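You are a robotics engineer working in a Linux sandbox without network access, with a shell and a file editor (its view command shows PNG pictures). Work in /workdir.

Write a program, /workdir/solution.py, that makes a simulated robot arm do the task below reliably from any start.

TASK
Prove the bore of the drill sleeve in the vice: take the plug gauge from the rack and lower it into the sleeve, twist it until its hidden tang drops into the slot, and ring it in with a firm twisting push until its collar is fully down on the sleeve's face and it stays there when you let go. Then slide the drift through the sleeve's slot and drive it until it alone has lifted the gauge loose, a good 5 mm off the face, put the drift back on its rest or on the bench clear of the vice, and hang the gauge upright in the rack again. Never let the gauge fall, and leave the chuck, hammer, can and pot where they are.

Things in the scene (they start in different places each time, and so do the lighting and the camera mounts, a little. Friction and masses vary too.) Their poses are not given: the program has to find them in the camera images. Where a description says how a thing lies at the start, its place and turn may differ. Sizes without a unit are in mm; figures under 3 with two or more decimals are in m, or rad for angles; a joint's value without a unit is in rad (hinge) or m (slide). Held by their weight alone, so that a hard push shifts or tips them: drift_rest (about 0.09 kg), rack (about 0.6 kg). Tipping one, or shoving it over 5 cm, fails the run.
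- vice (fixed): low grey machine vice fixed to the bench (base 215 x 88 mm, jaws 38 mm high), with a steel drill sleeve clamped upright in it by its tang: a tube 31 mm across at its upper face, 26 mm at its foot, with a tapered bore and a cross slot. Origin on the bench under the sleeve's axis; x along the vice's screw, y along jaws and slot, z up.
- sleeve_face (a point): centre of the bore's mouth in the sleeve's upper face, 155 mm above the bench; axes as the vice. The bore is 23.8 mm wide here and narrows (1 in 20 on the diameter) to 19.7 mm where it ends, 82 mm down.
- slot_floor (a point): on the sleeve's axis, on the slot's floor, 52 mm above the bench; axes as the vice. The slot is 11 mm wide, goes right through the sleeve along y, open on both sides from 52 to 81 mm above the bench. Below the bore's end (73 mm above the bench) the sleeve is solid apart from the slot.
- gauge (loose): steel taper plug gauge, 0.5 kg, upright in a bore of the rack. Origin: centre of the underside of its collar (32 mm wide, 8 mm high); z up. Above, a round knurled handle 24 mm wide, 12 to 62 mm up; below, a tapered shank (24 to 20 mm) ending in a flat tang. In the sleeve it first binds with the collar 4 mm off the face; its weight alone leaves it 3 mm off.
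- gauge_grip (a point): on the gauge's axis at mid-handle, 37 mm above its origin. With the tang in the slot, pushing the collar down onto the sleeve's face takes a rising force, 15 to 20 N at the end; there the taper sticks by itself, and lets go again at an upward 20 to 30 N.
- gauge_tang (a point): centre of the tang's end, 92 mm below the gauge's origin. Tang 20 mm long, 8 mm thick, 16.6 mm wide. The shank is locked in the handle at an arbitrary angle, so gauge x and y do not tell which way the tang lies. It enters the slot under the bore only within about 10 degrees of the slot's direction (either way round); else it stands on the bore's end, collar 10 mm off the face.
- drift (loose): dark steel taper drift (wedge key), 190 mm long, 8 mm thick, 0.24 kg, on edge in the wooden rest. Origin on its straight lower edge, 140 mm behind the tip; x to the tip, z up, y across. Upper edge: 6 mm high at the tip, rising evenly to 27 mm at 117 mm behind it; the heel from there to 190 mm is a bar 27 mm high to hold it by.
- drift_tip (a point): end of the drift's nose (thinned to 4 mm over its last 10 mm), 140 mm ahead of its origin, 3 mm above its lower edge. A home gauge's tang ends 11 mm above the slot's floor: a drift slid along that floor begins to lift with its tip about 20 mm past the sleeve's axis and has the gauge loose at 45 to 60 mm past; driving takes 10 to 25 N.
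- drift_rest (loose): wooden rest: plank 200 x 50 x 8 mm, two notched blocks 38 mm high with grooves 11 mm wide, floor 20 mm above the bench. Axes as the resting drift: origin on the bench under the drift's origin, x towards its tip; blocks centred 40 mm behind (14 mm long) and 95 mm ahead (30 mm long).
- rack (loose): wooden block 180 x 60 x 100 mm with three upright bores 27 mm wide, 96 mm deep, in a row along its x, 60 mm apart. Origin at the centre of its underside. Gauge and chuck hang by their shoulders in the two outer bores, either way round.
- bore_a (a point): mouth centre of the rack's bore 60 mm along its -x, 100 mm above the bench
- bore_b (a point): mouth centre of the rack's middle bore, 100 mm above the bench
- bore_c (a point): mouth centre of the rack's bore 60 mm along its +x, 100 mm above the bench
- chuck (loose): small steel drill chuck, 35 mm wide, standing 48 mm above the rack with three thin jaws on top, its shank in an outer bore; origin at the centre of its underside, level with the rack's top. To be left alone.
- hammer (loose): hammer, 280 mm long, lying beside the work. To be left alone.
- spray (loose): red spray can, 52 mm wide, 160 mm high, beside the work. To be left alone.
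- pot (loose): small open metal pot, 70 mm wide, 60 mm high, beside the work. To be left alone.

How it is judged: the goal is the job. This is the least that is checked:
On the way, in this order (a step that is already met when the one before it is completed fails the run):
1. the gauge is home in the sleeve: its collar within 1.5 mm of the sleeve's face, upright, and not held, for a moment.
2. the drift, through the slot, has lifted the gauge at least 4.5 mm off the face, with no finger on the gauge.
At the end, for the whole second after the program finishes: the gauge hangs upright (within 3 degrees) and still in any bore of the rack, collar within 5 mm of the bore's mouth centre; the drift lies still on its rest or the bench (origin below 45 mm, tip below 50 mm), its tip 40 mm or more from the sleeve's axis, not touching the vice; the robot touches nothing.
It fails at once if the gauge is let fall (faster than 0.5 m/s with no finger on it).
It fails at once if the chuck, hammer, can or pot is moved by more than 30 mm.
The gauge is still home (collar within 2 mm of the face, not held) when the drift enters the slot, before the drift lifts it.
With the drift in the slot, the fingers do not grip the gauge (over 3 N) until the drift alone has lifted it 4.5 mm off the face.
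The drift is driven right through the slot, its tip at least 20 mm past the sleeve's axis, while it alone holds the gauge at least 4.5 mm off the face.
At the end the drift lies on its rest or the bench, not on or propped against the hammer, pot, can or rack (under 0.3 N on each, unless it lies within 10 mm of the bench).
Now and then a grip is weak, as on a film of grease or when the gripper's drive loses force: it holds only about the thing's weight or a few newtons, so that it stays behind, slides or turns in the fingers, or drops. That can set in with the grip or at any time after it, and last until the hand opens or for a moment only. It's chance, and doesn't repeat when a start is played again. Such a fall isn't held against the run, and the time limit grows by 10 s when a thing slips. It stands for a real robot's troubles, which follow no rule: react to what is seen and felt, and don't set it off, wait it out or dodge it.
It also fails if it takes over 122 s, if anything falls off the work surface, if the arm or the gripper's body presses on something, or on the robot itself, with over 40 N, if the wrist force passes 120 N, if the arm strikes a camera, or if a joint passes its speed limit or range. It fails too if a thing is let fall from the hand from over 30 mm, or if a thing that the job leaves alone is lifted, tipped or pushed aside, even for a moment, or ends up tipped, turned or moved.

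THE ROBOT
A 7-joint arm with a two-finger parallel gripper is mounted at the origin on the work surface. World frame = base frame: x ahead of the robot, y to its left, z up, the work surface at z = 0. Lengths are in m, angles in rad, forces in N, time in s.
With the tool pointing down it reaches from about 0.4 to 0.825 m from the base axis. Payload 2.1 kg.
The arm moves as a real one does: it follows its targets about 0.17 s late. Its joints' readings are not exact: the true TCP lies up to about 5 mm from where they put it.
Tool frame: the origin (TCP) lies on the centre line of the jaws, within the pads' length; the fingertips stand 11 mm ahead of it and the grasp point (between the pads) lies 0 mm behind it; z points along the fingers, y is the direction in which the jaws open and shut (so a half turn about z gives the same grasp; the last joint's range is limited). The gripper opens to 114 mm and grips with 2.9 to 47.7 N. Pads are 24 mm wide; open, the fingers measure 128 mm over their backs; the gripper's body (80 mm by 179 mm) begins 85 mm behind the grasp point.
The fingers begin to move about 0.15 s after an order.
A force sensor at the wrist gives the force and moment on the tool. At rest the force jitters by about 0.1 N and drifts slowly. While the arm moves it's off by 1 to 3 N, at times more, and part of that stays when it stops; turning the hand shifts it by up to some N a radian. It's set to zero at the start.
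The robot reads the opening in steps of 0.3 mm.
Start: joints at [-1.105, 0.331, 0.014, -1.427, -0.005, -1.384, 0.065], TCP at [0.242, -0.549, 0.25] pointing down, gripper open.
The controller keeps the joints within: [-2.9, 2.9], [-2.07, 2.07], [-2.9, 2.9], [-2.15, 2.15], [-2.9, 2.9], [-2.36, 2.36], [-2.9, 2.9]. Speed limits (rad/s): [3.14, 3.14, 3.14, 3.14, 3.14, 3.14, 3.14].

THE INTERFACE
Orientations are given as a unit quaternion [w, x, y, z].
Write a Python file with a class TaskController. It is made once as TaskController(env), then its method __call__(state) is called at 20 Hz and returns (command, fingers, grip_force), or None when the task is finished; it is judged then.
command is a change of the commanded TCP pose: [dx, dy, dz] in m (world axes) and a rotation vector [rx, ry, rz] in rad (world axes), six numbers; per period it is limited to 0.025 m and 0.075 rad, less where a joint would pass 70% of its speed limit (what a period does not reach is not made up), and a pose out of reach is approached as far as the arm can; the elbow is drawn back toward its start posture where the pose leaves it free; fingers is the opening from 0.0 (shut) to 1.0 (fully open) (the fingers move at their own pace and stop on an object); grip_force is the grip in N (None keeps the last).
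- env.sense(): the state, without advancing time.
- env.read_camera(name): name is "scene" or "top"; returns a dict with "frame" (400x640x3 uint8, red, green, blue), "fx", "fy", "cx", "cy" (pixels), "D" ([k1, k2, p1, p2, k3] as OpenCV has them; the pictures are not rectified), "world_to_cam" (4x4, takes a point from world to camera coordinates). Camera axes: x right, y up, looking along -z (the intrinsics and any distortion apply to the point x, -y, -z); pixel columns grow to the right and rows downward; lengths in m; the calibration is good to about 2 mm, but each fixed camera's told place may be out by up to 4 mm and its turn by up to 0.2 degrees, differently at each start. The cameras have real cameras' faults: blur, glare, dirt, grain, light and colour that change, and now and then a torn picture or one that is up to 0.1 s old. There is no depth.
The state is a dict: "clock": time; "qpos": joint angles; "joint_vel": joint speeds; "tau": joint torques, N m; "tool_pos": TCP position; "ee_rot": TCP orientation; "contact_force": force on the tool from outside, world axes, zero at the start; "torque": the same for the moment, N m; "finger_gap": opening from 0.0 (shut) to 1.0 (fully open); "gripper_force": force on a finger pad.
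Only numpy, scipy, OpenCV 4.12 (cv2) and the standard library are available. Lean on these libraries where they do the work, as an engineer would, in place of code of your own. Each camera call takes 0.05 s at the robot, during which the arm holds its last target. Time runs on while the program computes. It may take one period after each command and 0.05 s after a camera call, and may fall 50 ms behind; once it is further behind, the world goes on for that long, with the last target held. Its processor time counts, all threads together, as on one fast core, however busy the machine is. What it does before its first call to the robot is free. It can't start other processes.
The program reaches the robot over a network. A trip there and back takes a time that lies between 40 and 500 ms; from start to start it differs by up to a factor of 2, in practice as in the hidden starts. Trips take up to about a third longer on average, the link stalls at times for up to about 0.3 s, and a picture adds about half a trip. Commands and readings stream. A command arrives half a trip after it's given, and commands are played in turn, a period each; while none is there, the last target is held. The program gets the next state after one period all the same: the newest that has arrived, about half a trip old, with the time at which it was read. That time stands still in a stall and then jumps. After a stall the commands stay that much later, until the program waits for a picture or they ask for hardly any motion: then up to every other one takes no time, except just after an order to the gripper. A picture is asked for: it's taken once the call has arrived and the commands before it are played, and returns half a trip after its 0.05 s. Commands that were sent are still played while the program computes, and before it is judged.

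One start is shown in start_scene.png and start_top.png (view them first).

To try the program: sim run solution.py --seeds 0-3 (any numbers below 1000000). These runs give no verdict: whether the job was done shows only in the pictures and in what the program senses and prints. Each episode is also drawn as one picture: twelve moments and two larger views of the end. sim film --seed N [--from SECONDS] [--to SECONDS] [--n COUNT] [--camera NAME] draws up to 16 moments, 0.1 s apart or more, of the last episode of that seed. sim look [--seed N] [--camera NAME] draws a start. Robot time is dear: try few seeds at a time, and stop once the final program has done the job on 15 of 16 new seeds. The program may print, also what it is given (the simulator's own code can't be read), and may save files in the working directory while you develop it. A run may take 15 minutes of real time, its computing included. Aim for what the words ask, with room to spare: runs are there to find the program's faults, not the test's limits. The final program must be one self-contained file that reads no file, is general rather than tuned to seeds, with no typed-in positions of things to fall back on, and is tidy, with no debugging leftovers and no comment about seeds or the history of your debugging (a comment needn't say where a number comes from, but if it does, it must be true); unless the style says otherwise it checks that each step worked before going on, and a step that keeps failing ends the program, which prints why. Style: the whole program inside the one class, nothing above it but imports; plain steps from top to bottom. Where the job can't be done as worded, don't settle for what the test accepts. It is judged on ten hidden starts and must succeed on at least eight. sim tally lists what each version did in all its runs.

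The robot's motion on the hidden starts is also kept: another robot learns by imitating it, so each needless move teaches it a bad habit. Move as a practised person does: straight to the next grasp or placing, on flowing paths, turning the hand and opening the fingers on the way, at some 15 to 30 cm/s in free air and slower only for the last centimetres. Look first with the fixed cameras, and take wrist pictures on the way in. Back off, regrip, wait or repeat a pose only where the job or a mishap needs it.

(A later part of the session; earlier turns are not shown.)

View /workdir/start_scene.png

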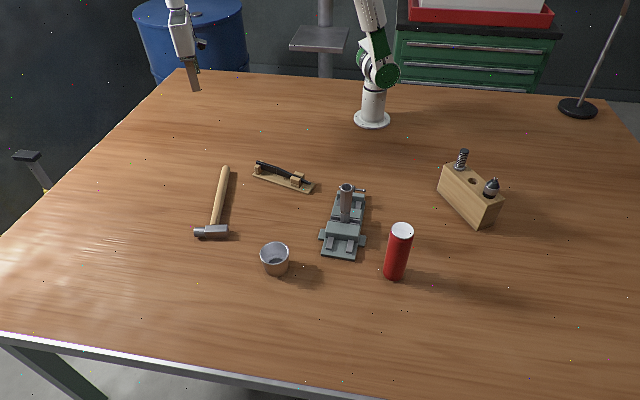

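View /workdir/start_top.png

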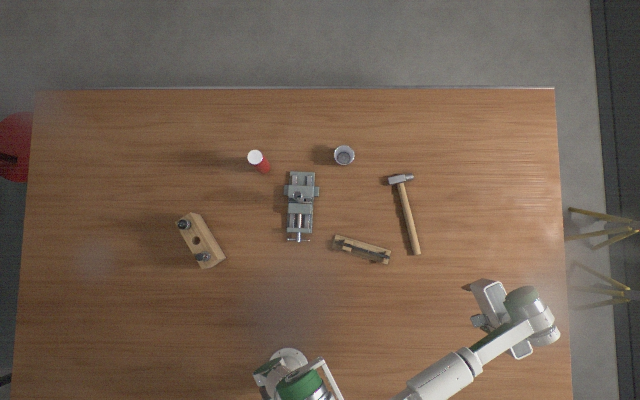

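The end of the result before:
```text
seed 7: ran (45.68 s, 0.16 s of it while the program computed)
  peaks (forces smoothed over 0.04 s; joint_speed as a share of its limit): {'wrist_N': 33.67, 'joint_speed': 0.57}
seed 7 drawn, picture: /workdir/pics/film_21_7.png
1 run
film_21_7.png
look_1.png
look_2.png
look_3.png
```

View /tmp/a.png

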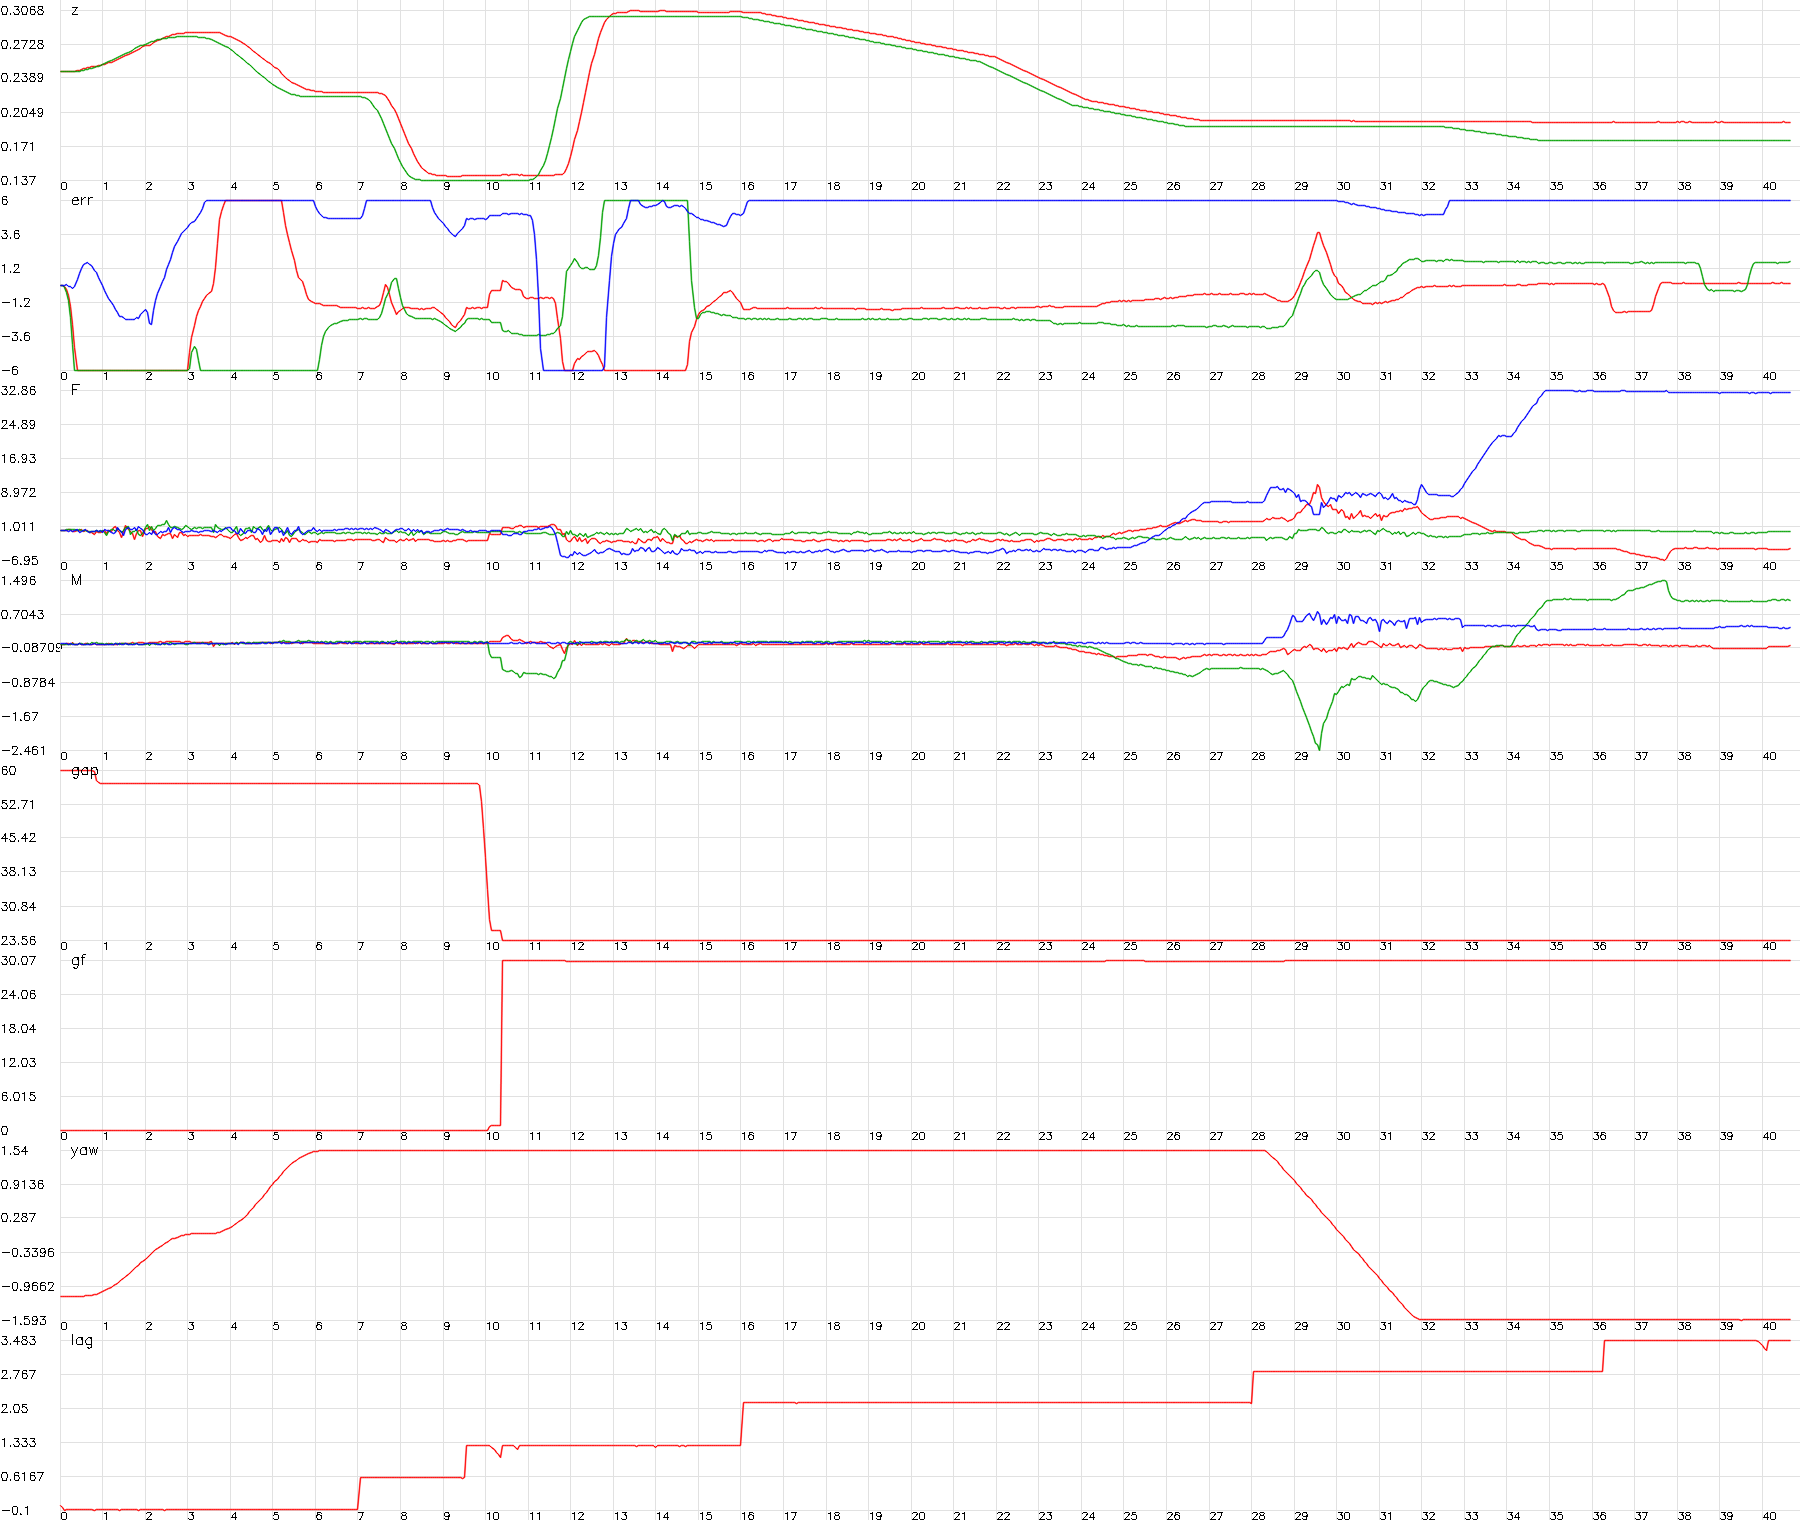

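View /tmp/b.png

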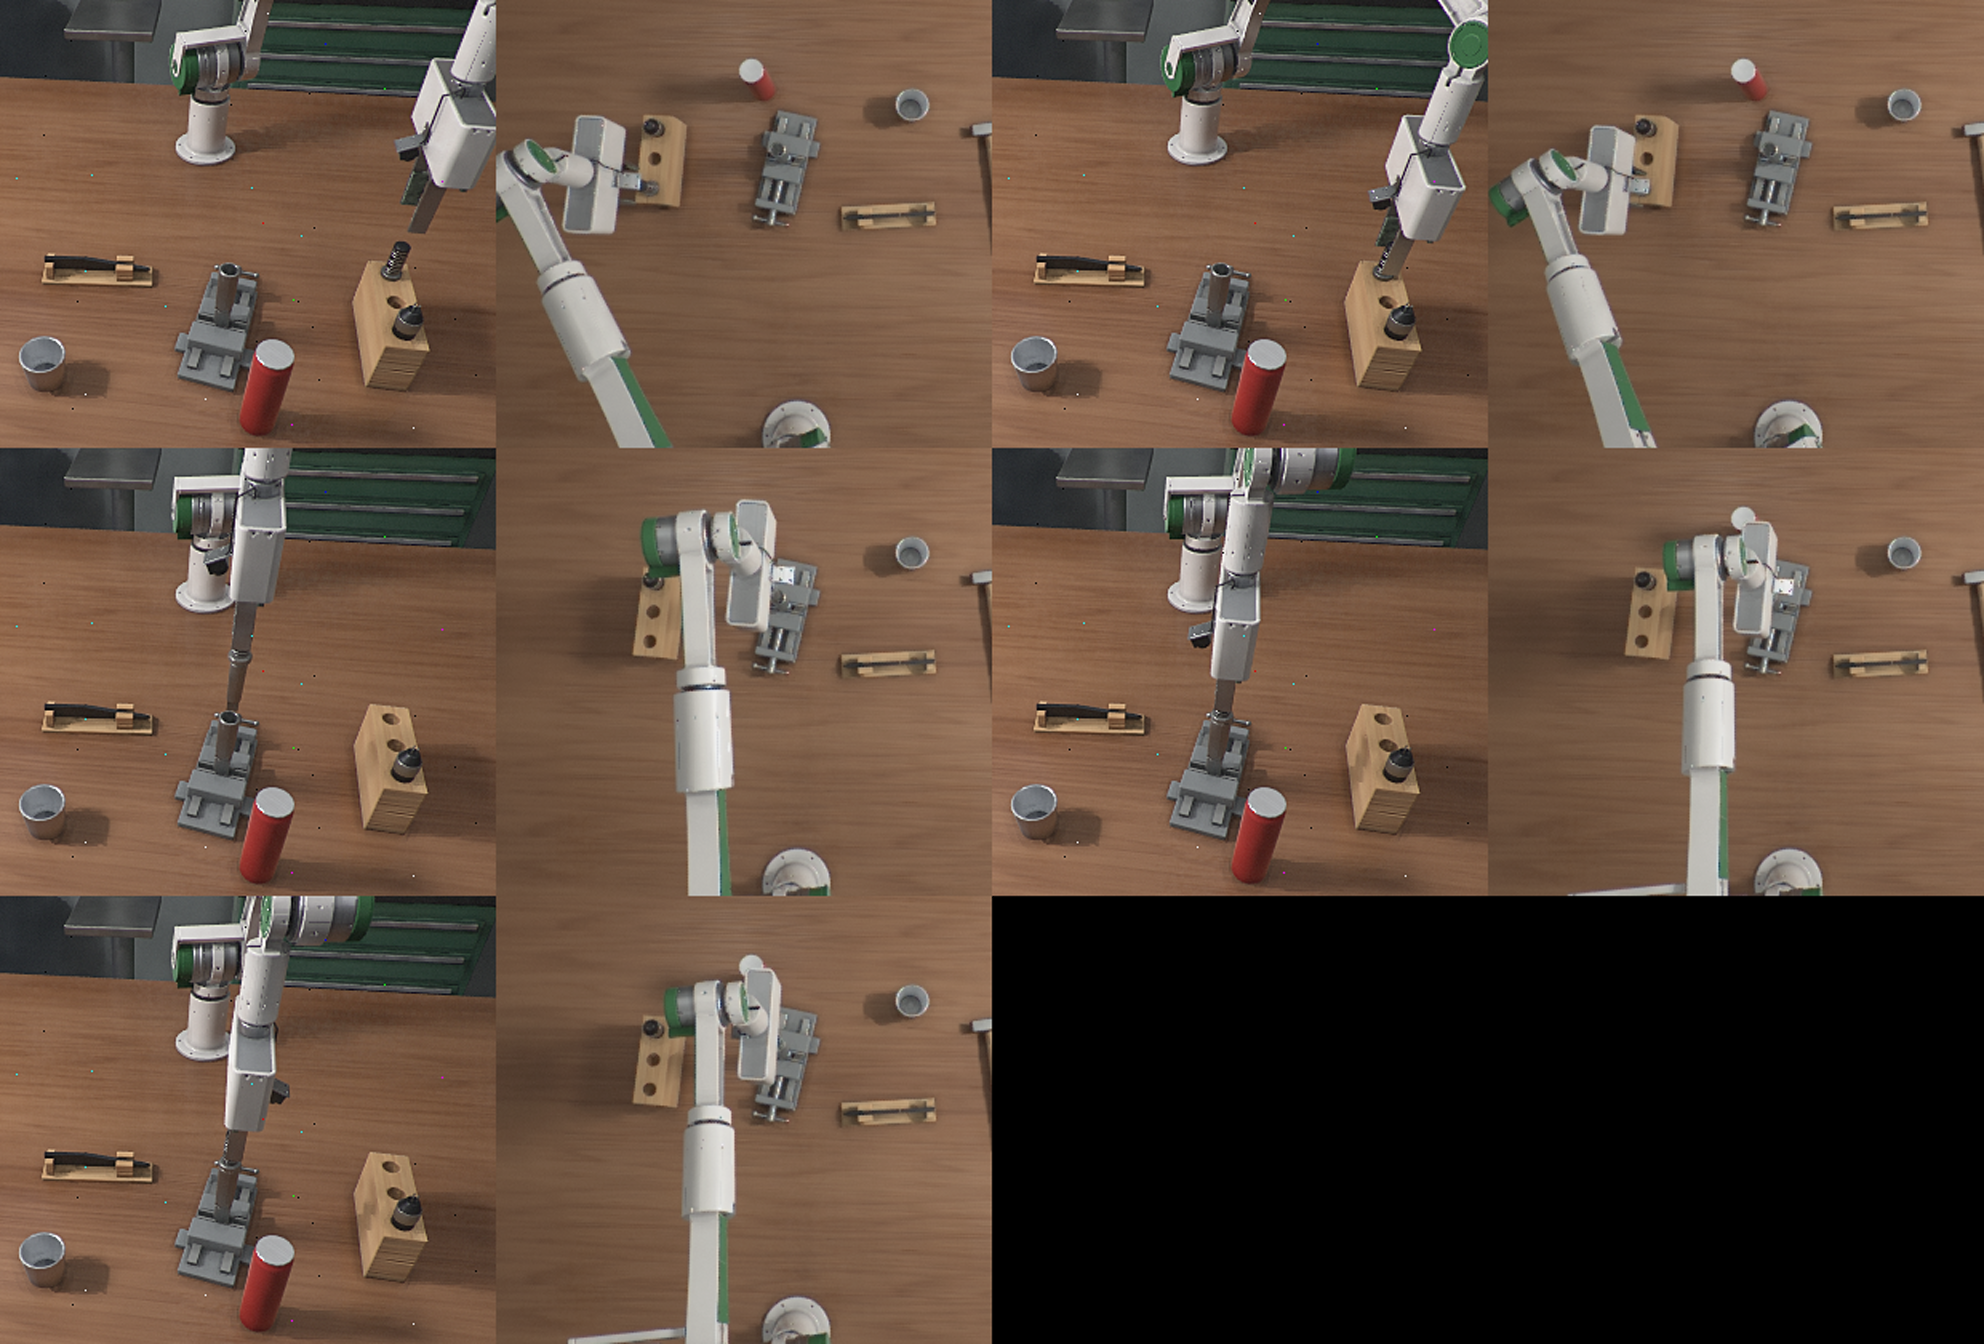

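```bash
cd /workdir; python3 -c "
import pickle,numpy as np,cv2
np.set_printoptions(suppress=True,linewidth=200,precision=2)
from scipy.spatial.transform import Rotation as Ro
L,P=pickle.load(open('e1.pkl','rb'))
for i in list(range(0,12,2))+list(range(110,330,5))+list(range(440,len(L),5)):
  s,c,q,f=L[i];R=Ro.from_quat(s['ee_rot'],scalar_first=True)
  print('%.2f'%(i*.05),(c*1e3).round(1),((s['tool_pos']-c)*1e3-[-1.5,-2.3,5]).round(1),(R.apply([0,0,1])[:2]*1e3).round(1),'%.2f'%R.as_euler('xyz')[2],s['contact_force'].round(1),s['torque'].round(3))
ims=[cv2.resize(P[k][0]['scene']['frame'][v:v+150,u:u+100,::-1],None,fx=6,fy=6,interpolation=cv2.INTER_CUBIC) for k,u,v in((0,460,60),(1,460,80),(2,350,70))]
cv2.imwrite('/tmp/b.png',np.hstack(ims))
"
```

View /tmp/b.png

```text
0.00 [ 243.4 -546.7  244.9] [ 1.5  2.3 -5. ] [1.1 9.9] -1.16 [0. 0. 0.] [-0.01  0.    0.01]
0.10 [ 243.5 -546.6  244.9] [ 1.4  2.1 -5. ] [1.1 9.9] -1.16 [0. 0. 0.] [-0.01  0.    0.01]
0.20 [ 244.3 -545.5  245. ] [ 0.7  1.2 -5.1] [ 1.  10.1] -1.16 [ 0.1  0.2 -0.2] [ 0.01  0.   -0.  ]
0.30 [ 246.1 -542.9  245.2] [-1.3 -1.9 -5.3] [0.3 8.4] -1.16 [-0.2  0.3 -0.2] [ 0.03  0.01 -0.  ]
0.40 [ 249.3 -538.2  245.5] [-4.8 -7.7 -4.6] [-0.4  0.5] -1.16 [ 0.1 -0.1  0.2] [ 0.   -0.01 -0.01]
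0.50 [ 254.3 -530.9  246.1] [ -9.9 -14.8  -3.8] [-0.8 -4.4] -1.15 [ 0.1 -0.1 -0.2] [-0.01  0.01 -0.  ]
5.50 [494.4 286.3 222.1] [  3.2 -43.5   6.2] [6. 6.] 1.32 [-2.  -0.5 -0.1] [0.05 0.05 0.04]
5.75 [492.6 298.4 220.3] [  1.3 -21.6   3.2] [5.9 7.6] 1.45 [-2.3 -1.  -0.7] [0.03 0.05 0.03]
6.00 [492.3 300.5 220. ] [ 0.2 -5.8  0.6] [5.2 8.4] 1.51 [-2.5 -0.6  0. ] [0.03 0.05 0.03]
6.25 [492.3 300.5 220. ] [ 0.1 -1.  -0.2] [5.6 8. ] 1.53 [-2.3 -0.6 -0. ] [0.02 0.06 0.03]
6.50 [492.3 300.5 220. ] [ 0.  -0.4 -0.3] [5.4 8.4] 1.53 [-2.5 -0.7  0.1] [0.02 0.06 0.02]
6.75 [492.3 300.5 220. ] [-0.1 -0.2 -0.3] [5.3 8.5] 1.54 [-2.2 -0.6  0.4] [0.03 0.06 0.03]
7.00 [492.3 300.5 220. ] [-0.2 -0.1 -0.3] [5.2 8.5] 1.54 [-2.3 -0.6  0.3] [0.01 0.06 0.03]
7.25 [492.3 300.5 217.1] [-0.1 -0.2  2.6] [5.3 8.5] 1.53 [-2.2 -0.5  0.3] [0.03 0.06 0.02]
7.50 [492.3 300.5 202.6] [ 0.   0.  16.1] [5.7 8.9] 1.54 [-2.3 -0.6  0.1] [0.02 0.05 0.03]
7.75 [492.3 300.5 178.5] [ 0.8  1.9 32. ] [ 8.1 11.5] 1.54 [-2.3 -0.7 -0.2] [0.02 0.05 0.04]
8.00 [492.3 300.5 154.4] [-0.3  1.4 34. ] [5.7 9.6] 1.54 [-2.3 -0.3  0.4] [0.02 0.07 0.03]
8.25 [492.3 300.5 139.9] [-0.2  0.1 23.3] [5.  8.5] 1.54 [-2.2 -0.4 -0.2] [0.01 0.05 0.03]
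8.50 [492.3 300.5 137. ] [-0.2 -0.1  7.5] [4.9 8.4] 1.54 [-2.2 -0.1 -0. ] [0.03 0.06 0.03]
8.75 [492.3 300.5 137. ] [-0.1 -0.1  0.5] [5.3 8.5] 1.54 [-2.3 -0.8 -0.2] [0.03 0.07 0.03]
9.00 [492.3 300.5 137. ] [-0.6 -0.4 -0.7] [4.5 7.9] 1.54 [-2.5 -0.2  0. ] [0.01 0.06 0.03]
9.25 [492.3 300.5 137. ] [-1.4 -0.9 -1.5] [2.9 6.9] 1.54 [-2.4 -0.8  0.2] [0.04 0.06 0.03]
9.50 [492.3 300.5 137. ] [-0.6 -0.4 -0.8] [4.4 8. ] 1.53 [-2.4 -0.5  0. ] [0.02 0.06 0.03]
9.75 [492.3 300.5 137. ] [-0.1 -0.1 -0.4] [5.3 8.6] 1.54 [-2.3 -0.4 -0.3] [0.03 0.06 0.03]
10.00 [492.3 300.5 137. ] [-0.1 -0.1 -0.4] [5.3 8.5] 1.54 [-2.4 -0.5 -0.2] [0.03 0.05 0.03]
10.25 [492.3 300.5 137. ] [ 1.1 -0.4 -0.1] [7.7 9.2] 1.53 [-1.  -0.3 -0.2] [ 0.06 -0.3   0.02]
10.50 [492.3 300.5 137. ] [ 1.8 -1.   0.1] [9.6 7.1] 1.53 [ 0.8 -0.2 -1.1] [ 0.21 -0.64  0.01]
10.75 [492.3 300.5 137. ] [ 1.2 -1.1  0. ] [8.5 6.3] 1.54 [ 0.8 -0.5 -0.7] [ 0.08 -0.68  0.02]
11.00 [492.3 300.5 137. ] [ 0.6 -1.3 -0.1] [6.3 7.4] 1.54 [ 0.9 -0.7 -0. ] [ 0.05 -0.68  0.04]
11.25 [492.3 300.5 142.8] [ 0.6 -1.2 -5.8] [6.2 7.8] 1.53 [ 0.7 -0.7  0.4] [ 0.04 -0.7   0.02]
11.50 [492.3 300.5 171.2] [  0.5  -1.2 -34.3] [6.2 7.6] 1.54 [ 1.2 -0.9  0.8] [-0.05 -0.75  0.03]
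11.75 [492.3 300.5 218.5] [ -2.2  -0.6 -81.5] [-0.9  6.4] 1.54 [ 0.1 -0.7 -5.8] [-0.01 -0.55  0.02]
12.00 [492.3 300.5 265.8] [  -5.8    3.7 -110. ] [-9.   9.1] 1.54 [-2.6 -0.1 -5.7] [0.01 0.07 0.03]
12.25 [492.3 300.5 294.2] [ -3.6   3.5 -94.4] [-2.2 10.2] 1.54 [-2.6 -0.9 -5.6] [-0.03  0.03  0.03]
12.50 [492.3 300.5 300. ] [ -3.2   3.4 -51.3] [-0.8 10.4] 1.54 [-2.  -1.2 -5.1] [-0.    0.06  0.02]
12.75 [493.6 296.3 300. ] [ -4.1   7.4 -15.3] [ 1.2 10.4] 1.54 [-2.7 -0.8 -5.2] [-0.01  0.05  0.03]
13.00 [500.6 273.7 300. ] [-9.2 27.6 -2. ] [3.6 9. ] 1.54 [-2.7 -0.9 -4.7] [-0.01  0.05  0.04]
13.25 [514.3 229.2 300. ] [-22.3  70.7  -0.7] [4.1 9.1] 1.54 [-2.7 -0.6 -5.4] [0.01 0.06 0.03]
13.50 [532.2 171.  300. ] [-33.5 112.9   1.7] [ 8.5 10.9] 1.54 [-3.   0.2 -5. ] [0.09 0.06 0.03]
13.75 [550.1 112.8 300. ] [-40.2 132.4   0.5] [6.4 9. ] 1.54 [-2.9 -0.2 -5.1] [0.05 0.07 0.04]
14.00 [563.8  68.4 300. ] [-39.4 130.1   0.6] [6.7 8.6] 1.54 [-1.8 -0.3 -4.8] [0.01 0.08 0.02]
14.25 [570.7  45.8 300. ] [-27.9  84.2   0.6] [6.  8.1] 1.54 [-2.8  0.  -5.3] [-0.    0.08  0.03]
14.50 [572.   41.6 300. ] [-14.9  36.7   0.6] [4.4 7.4] 1.53 [-1.6 -1.4 -5.6] [-0.04  0.06  0.04]
14.75 [572.   41.6 300. ] [-4.1  8.5  0.2] [6.6 8.5] 1.53 [-3.1  0.  -4.6] [-0.03  0.04  0.02]
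15.00 [572.   41.6 300. ] [-0.6 -0.1 -0.2] [5.8 9.1] 1.53 [-2.5 -0.5 -5.3] [-0.01  0.03  0.03]
15.25 [572.   41.6 300. ] [ 0.1  0.4 -0.5] [5.1 8.9] 1.54 [-2.4 -0.5 -5. ] [0.   0.06 0.03]
15.50 [572.   41.6 300. ] [ 0.7  0.2 -0.7] [4.9 8.5] 1.54 [-2.4 -0.6 -5.2] [-0.01  0.04  0.03]
15.75 [572.   41.6 300. ] [ 1.1  0.1 -0.1] [6.1 8.5] 1.54 [-2.4 -1.  -5. ] [-0.    0.05  0.04]
16.00 [572.   41.6 300. ] [ 0.3 -0.1 -0.1] [5.8 8.6] 1.54 [-2.3 -0.7 -5. ] [0.01 0.05 0.04]
16.25 [572.   41.6 298. ] [-0.2 -0.1  1.7] [5.2 8.5] 1.54 [-2.3 -0.6 -5. ] [0.   0.04 0.03]
22.00 [572.   41.6 247.8] [-0.1 -0.1  6.4] [5.5 8.6] 1.54 [-2.2 -0.7 -4.7] [0.   0.05 0.03]
22.25 [572.   41.6 242.8] [-0.1 -0.1  6.6] [5.2 8.5] 1.53 [-2.3 -0.8 -5.3] [-0.02  0.04  0.03]
22.50 [572.   41.6 237.8] [-0.1 -0.1  6.6] [5.2 8.5] 1.53 [-2.5 -0.9 -4.5] [0.   0.07 0.03]
22.75 [572.   41.6 232.8] [-0.1 -0.2  6.7] [5.2 8.4] 1.53 [-2.1 -0.8 -4.7] [-0.01  0.05  0.03]
23.00 [572.   41.6 227.8] [-0.1 -0.2  6.7] [5.3 8.3] 1.54 [-2.5 -0.6 -4.8] [-0.02  0.05  0.02]
23.25 [572.   41.6 222.8] [ 0.1 -0.2  6.7] [5.6 8.5] 1.54 [-1.9 -1.1 -4.4] [-0.05  0.02  0.03]
23.50 [572.   41.6 217.8] [-0.1 -0.4  6.7] [5.3 8.4] 1.53 [-2.2 -1.3 -4.6] [-0.07  0.02  0.04]
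23.75 [572.   41.6 212.8] [-0.  -0.4  6.7] [5.6 8.2] 1.53 [-2.1 -0.9 -5. ] [-0.1  -0.    0.04]
24.00 [572.   41.6 210.2] [-0.  -0.4  4.4] [5.6 8.2] 1.53 [-2.3 -1.3 -4.7] [-0.16 -0.05  0.04]
24.25 [572.   41.6 208.2] [-0.  -0.4  2.6] [5.5 8.1] 1.53 [-2.1 -1.2 -4.5] [-0.21 -0.09  0.03]
24.50 [572.   41.6 206.2] [ 0.2 -0.4  2.7] [6.2 8.2] 1.53 [-1.2 -2.  -4. ] [-0.23 -0.16  0.03]
24.75 [572.   41.6 204.2] [ 0.4 -0.5  2.7] [6.7 8.1] 1.53 [-0.8 -1.8 -4.1] [-0.29 -0.29  0.02]
25.00 [572.   41.6 202.2] [ 0.4 -0.5  2.8] [6.7 7.5] 1.53 [-0.6 -1.7 -4. ] [-0.28 -0.4   0.02]
25.25 [572.   41.6 200.2] [ 0.4 -0.6  2.8] [6.8 6.9] 1.53 [-0.1 -1.8 -3.6] [-0.26 -0.48  0.03]
25.50 [572.   41.6 198.2] [ 0.4 -0.6  3. ] [6.9 6.4] 1.54 [ 0.2 -1.8 -2.9] [-0.23 -0.52  0.02]
25.75 [572.   41.6 196.2] [ 0.5 -0.6  3.1] [7.3 7.4] 1.54 [ 0.6 -2.1 -1.3] [-0.28 -0.54  0.02]
26.00 [572.   41.6 194.2] [ 0.6 -0.6  3.2] [7.4 7.8] 1.53 [ 0.9 -2.   0.1] [-0.31 -0.61  0.02]
26.25 [572.   41.6 192.2] [ 0.6 -0.5  3.3] [7.6 8.1] 1.53 [ 1.6 -2.1  1.8] [-0.34 -0.67  0.01]
26.50 [572.   41.6 190.2] [ 0.7 -0.6  3.5] [8.  8.2] 1.53 [ 2.1 -2.   3.4] [-0.32 -0.74  0.02]
26.75 [572.   41.6 190.2] [ 0.8 -0.6  1.9] [8.4 8.3] 1.53 [ 2.3 -1.7  5.3] [-0.29 -0.68  0.01]
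27.00 [572.   41.6 190.2] [ 0.8 -0.6  1.5] [8.5 8.3] 1.53 [ 2.1 -1.9  6.5] [-0.24 -0.58  0.02]
27.25 [572.   41.6 190.2] [ 0.9 -0.6  1.5] [8.6 8.3] 1.53 [ 1.9 -1.8  6.7] [-0.25 -0.56  0.01]
27.50 [572.   41.6 190.2] [ 0.9 -0.6  1.5] [8.6 8.3] 1.53 [ 2.  -2.   6.6] [-0.25 -0.56  0.01]
27.75 [572.   41.6 190.2] [ 0.9 -0.6  1.6] [8.6 8.2] 1.53 [ 2.  -1.9  6.6] [-0.24 -0.55  0.01]
28.00 [572.   41.6 190.2] [ 0.8 -0.6  1.5] [8.6 8.3] 1.53 [ 2.  -1.8  6.6] [-0.25 -0.56  0.02]
28.25 [572.   41.6 190.2] [ 0.8 -0.6  1.5] [8.6 8.3] 1.53 [ 2.1 -1.8  6.5] [-0.25 -0.57  0.01]
28.50 [572.   41.6 190.2] [ 0.6 -0.7  1.5] [10.6  7.1] 1.40 [ 2.9 -1.8 10. ] [-0.17 -0.71  0.17]
28.75 [572.   41.6 190.2] [ 0.3 -0.6  1.4] [11.4  5.8] 1.19 [ 2.7 -1.9  9.8] [-0.1  -0.61  0.18]
29.00 [572.   41.6 190.2] [0.8 0.5 1.2] [13.7  3.9] 0.98 [ 3.  -0.7  8.7] [-0.12 -0.96  0.64]
29.25 [572.   41.6 190.2] [2.4 2.3 1.2] [18.8  3.4] 0.75 [5.4 0.1 7. ] [-0.06 -1.59  0.59]
29.50 [572.   41.6 190.2] [4.7 3.3 1.2] [24.7  1.5] 0.53 [8.7 0.2 3.8] [-0.09 -2.3   0.64]
29.75 [572.   41.6 190.2] [3.8 2.1 1.1] [22.  -1.6] 0.30 [ 5.9 -0.5  6.1] [-0.2  -1.74  0.45]
30.00 [572.   41.6 190.2] [2.  1.3 0.9] [16.7 -4. ] 0.08 [ 4.8 -0.8  6.7] [-0.17 -1.18  0.49]
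30.25 [572.   41.6 190.2] [0.9 1.3 0.8] [12.7 -5.7] -0.15 [ 3.2 -0.3  8.7] [-0.12 -0.93  0.48]
30.50 [572.   41.6 190.2] [0.4 1.6 0.6] [ 9.7 -6.6] -0.37 [ 3.8 -0.2  8.3] [ 0.03 -0.74  0.64]
30.75 [572.   41.6 190.2] [0.2 2.1 0.5] [ 7.4 -7.2] -0.60 [3.3 0.  8.4] [ 0.06 -0.8   0.6 ]
31.00 [572.   41.6 190.2] [0.3 2.5 0.4] [ 5.6 -8. ] -0.83 [ 3.6 -0.2  8.9] [-0.06 -0.88  0.31]
31.25 [572.   41.6 190.2] [0.3 3.  0.3] [ 3.5 -8.2] -1.05 [ 3.8 -0.4  7.3] [ 0.01 -0.97  0.55]
31.50 [572.   41.6 190.2] [0.6 3.6 0.1] [ 2.1 -8.1] -1.27 [ 4.6 -1.   7.1] [-0.07 -1.11  0.53]
31.75 [572.   41.6 190.2] [1.1 4.1 0. ] [ 1.2 -6.9] -1.49 [ 5.1 -0.6  6.6] [-0.03 -1.28  0.6 ]
32.00 [572.   41.6 190.2] [ 1.4  4.  -0. ] [-0.5 -7.7] -1.58 [ 4.1 -0.7 10.7] [-0.02 -1.08  0.51]
32.25 [572.   41.6 190.2] [ 1.4  4.  -0. ] [-2.5 -8.3] -1.59 [ 2.6 -1.4  8.3] [-0.11 -0.84  0.59]
32.50 [572.   41.6 190.2] [ 1.4  4.  -0. ] [-2.7 -8.4] -1.59 [ 3.  -1.6  8.2] [-0.11 -0.93  0.59]
32.75 [572.   41.6 188.7] [1.5 4.  1.5] [-2.8 -8.4] -1.59 [ 3.3 -1.5  8. ] [-0.1  -1.    0.59]
33.00 [572.   41.6 187.2] [1.5 3.9 2.9] [-2.4 -8.1] -1.59 [ 2.7 -0.9 10.9] [-0.08 -0.8   0.44]
33.25 [572.   41.6 185.7] [1.5 4.  4.4] [-1.6 -8. ] -1.59 [ 1.6 -0.8 14.6] [-0.08 -0.51  0.44]
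33.50 [572.   41.6 184.2] [1.5 3.9 5.9] [-0.8 -7.9] -1.59 [ 0.5 -0.7 18.3] [-0.06 -0.23  0.42]
33.75 [572.   41.6 182.7] [1.5 4.  7.3] [-0.1 -7.9] -1.59 [-0.4 -0.5 21.6] [-0.05 -0.03  0.43]
34.00 [572.   41.6 181.2] [1.5 3.9 8.8] [-0.7 -8. ] -1.59 [-0.5 -0.5 22.1] [-0.05 -0.04  0.43]
34.25 [572.   41.6 179.7] [ 1.5  4.  10.3] [-1.5 -8. ] -1.59 [-1.7 -0.7 24.1] [-0.04  0.23  0.43]
34.50 [572.   41.6 178.2] [ 1.5  3.9 11.7] [-0.8 -8. ] -1.59 [-2.8 -0.4 27.5] [-0.05  0.52  0.43]
34.75 [572.   41.6 176.7] [ 1.6  3.8 13.2] [ 0.1 -7.9] -1.59 [-3.6 -0.1 30.8] [-0.    0.81  0.33]
35.00 [572.   41.6 176.7] [ 1.6  3.9 13.2] [ 1.1 -7.7] -1.59 [-4.4 -0.2 32.8] [-0.02  1.02  0.33]
35.25 [572.   41.6 176.7] [ 1.6  3.9 13.2] [ 2.1 -7.6] -1.59 [-4.4  0.  32.8] [-0.01  1.04  0.33]
35.50 [572.   41.6 176.7] [ 1.6  3.9 13.2] [ 2.2 -7.7] -1.59 [-4.3 -0.1 32.7] [-0.02  1.05  0.34]
35.75 [572.   41.6 176.7] [ 1.6  3.8 13.2] [ 2.2 -7.7] -1.59 [-4.3 -0.1 32.6] [-0.01  1.04  0.34]
36.00 [572.   41.6 176.7] [ 1.6  3.9 13.1] [ 2.2 -7.7] -1.59 [-4.3 -0.1 32.7] [-0.02  1.04  0.35]
36.25 [572.   41.6 176.7] [ 1.6  3.9 13.2] [ 2.3 -7.8] -1.59 [-4.2 -0.1 32.6] [-0.02  1.03  0.34]
36.50 [573.9  41.6 176.7] [-0.3  3.9 13.2] [ 2.4 -7.8] -1.59 [-4.2 -0.1 32.5] [-0.03  1.04  0.34]
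36.75 [574.   41.6 176.7] [-0.4  3.9 13.2] [ 1.9 -7.5] -1.59 [-4.9 -0.1 32.7] [-0.01  1.17  0.34]
37.00 [574.   41.6 176.7] [-0.4  3.9 13.2] [ 1.1 -7.4] -1.59 [-5.4 -0.1 32.6] [-0.01  1.26  0.34]
37.25 [574.   41.6 176.7] [-0.4  3.8 13.2] [ 0.5 -7.5] -1.59 [-6.1 -0.1 32.5] [-0.01  1.35  0.34]
37.50 [573.   41.6 176.7] [ 0.7  3.9 13.2] [-0.  -7.6] -1.59 [-6.4 -0.2 32.4] [-0.03  1.44  0.35]
37.75 [572.   41.6 176.7] [ 1.7  3.9 13.2] [-0.2 -7.7] -1.59 [-6.6 -0.4 32.8] [-0.04  1.45  0.35]
38.00 [572.   41.6 176.7] [ 1.6  3.9 13.2] [ 2.4 -8. ] -1.59 [-4.2 -0.3 32.3] [-0.03  1.01  0.37]
38.25 [572.   41.6 176.7] [ 1.6  3.9 13.2] [ 2.6 -8. ] -1.59 [-4.2 -0.3 32.3] [-0.04  1.01  0.36]
38.50 [572.   41.7 176.7] [ 1.6  3.8 13.2] [ 2.5 -8. ] -1.59 [-4.2 -0.3 32.3] [-0.04  1.01  0.36]
38.75 [572.   43.6 176.7] [ 1.6  1.9 13.2] [ 2.5 -8. ] -1.59 [-4.2 -0.3 32.3] [-0.04  1.01  0.36]
39.00 [572.   43.6 176.7] [ 1.6  1.9 13.2] [ 2.5 -9. ] -1.59 [-4.3 -0.7 32.1] [-0.1   1.02  0.41]
39.25 [572.   43.6 176.7] [ 1.6  1.9 13.2] [ 2.5 -9.5] -1.59 [-4.3 -0.6 32.2] [-0.09  0.99  0.42]
39.50 [572.   43.6 176.7] [ 1.6  1.9 13.2] [ 2.6 -9.5] -1.59 [-4.2 -0.6 32.2] [-0.09  0.99  0.43]
39.75 [572.   42.  176.7] [ 1.6  3.5 13.2] [ 2.6 -9.5] -1.59 [-4.3 -0.6 32.2] [-0.09  1.01  0.43]
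40.00 [572.   41.6 176.7] [ 1.6  3.9 13.2] [ 2.6 -9.5] -1.59 [-4.3 -0.5 32.2] [-0.09  1.    0.41]
40.25 [572.   41.6 176.7] [ 1.6  3.9 13.2] [ 2.5 -8.3] -1.59 [-4.5 -0.3 32.3] [-0.06  1.03  0.39]
40.50 [572.   41.6 176.7] [ 1.6  3.9 13.2] [ 2.5 -8.2] -1.59 [-4.5 -0.2 32.2] [-0.06  1.03  0.39]
```

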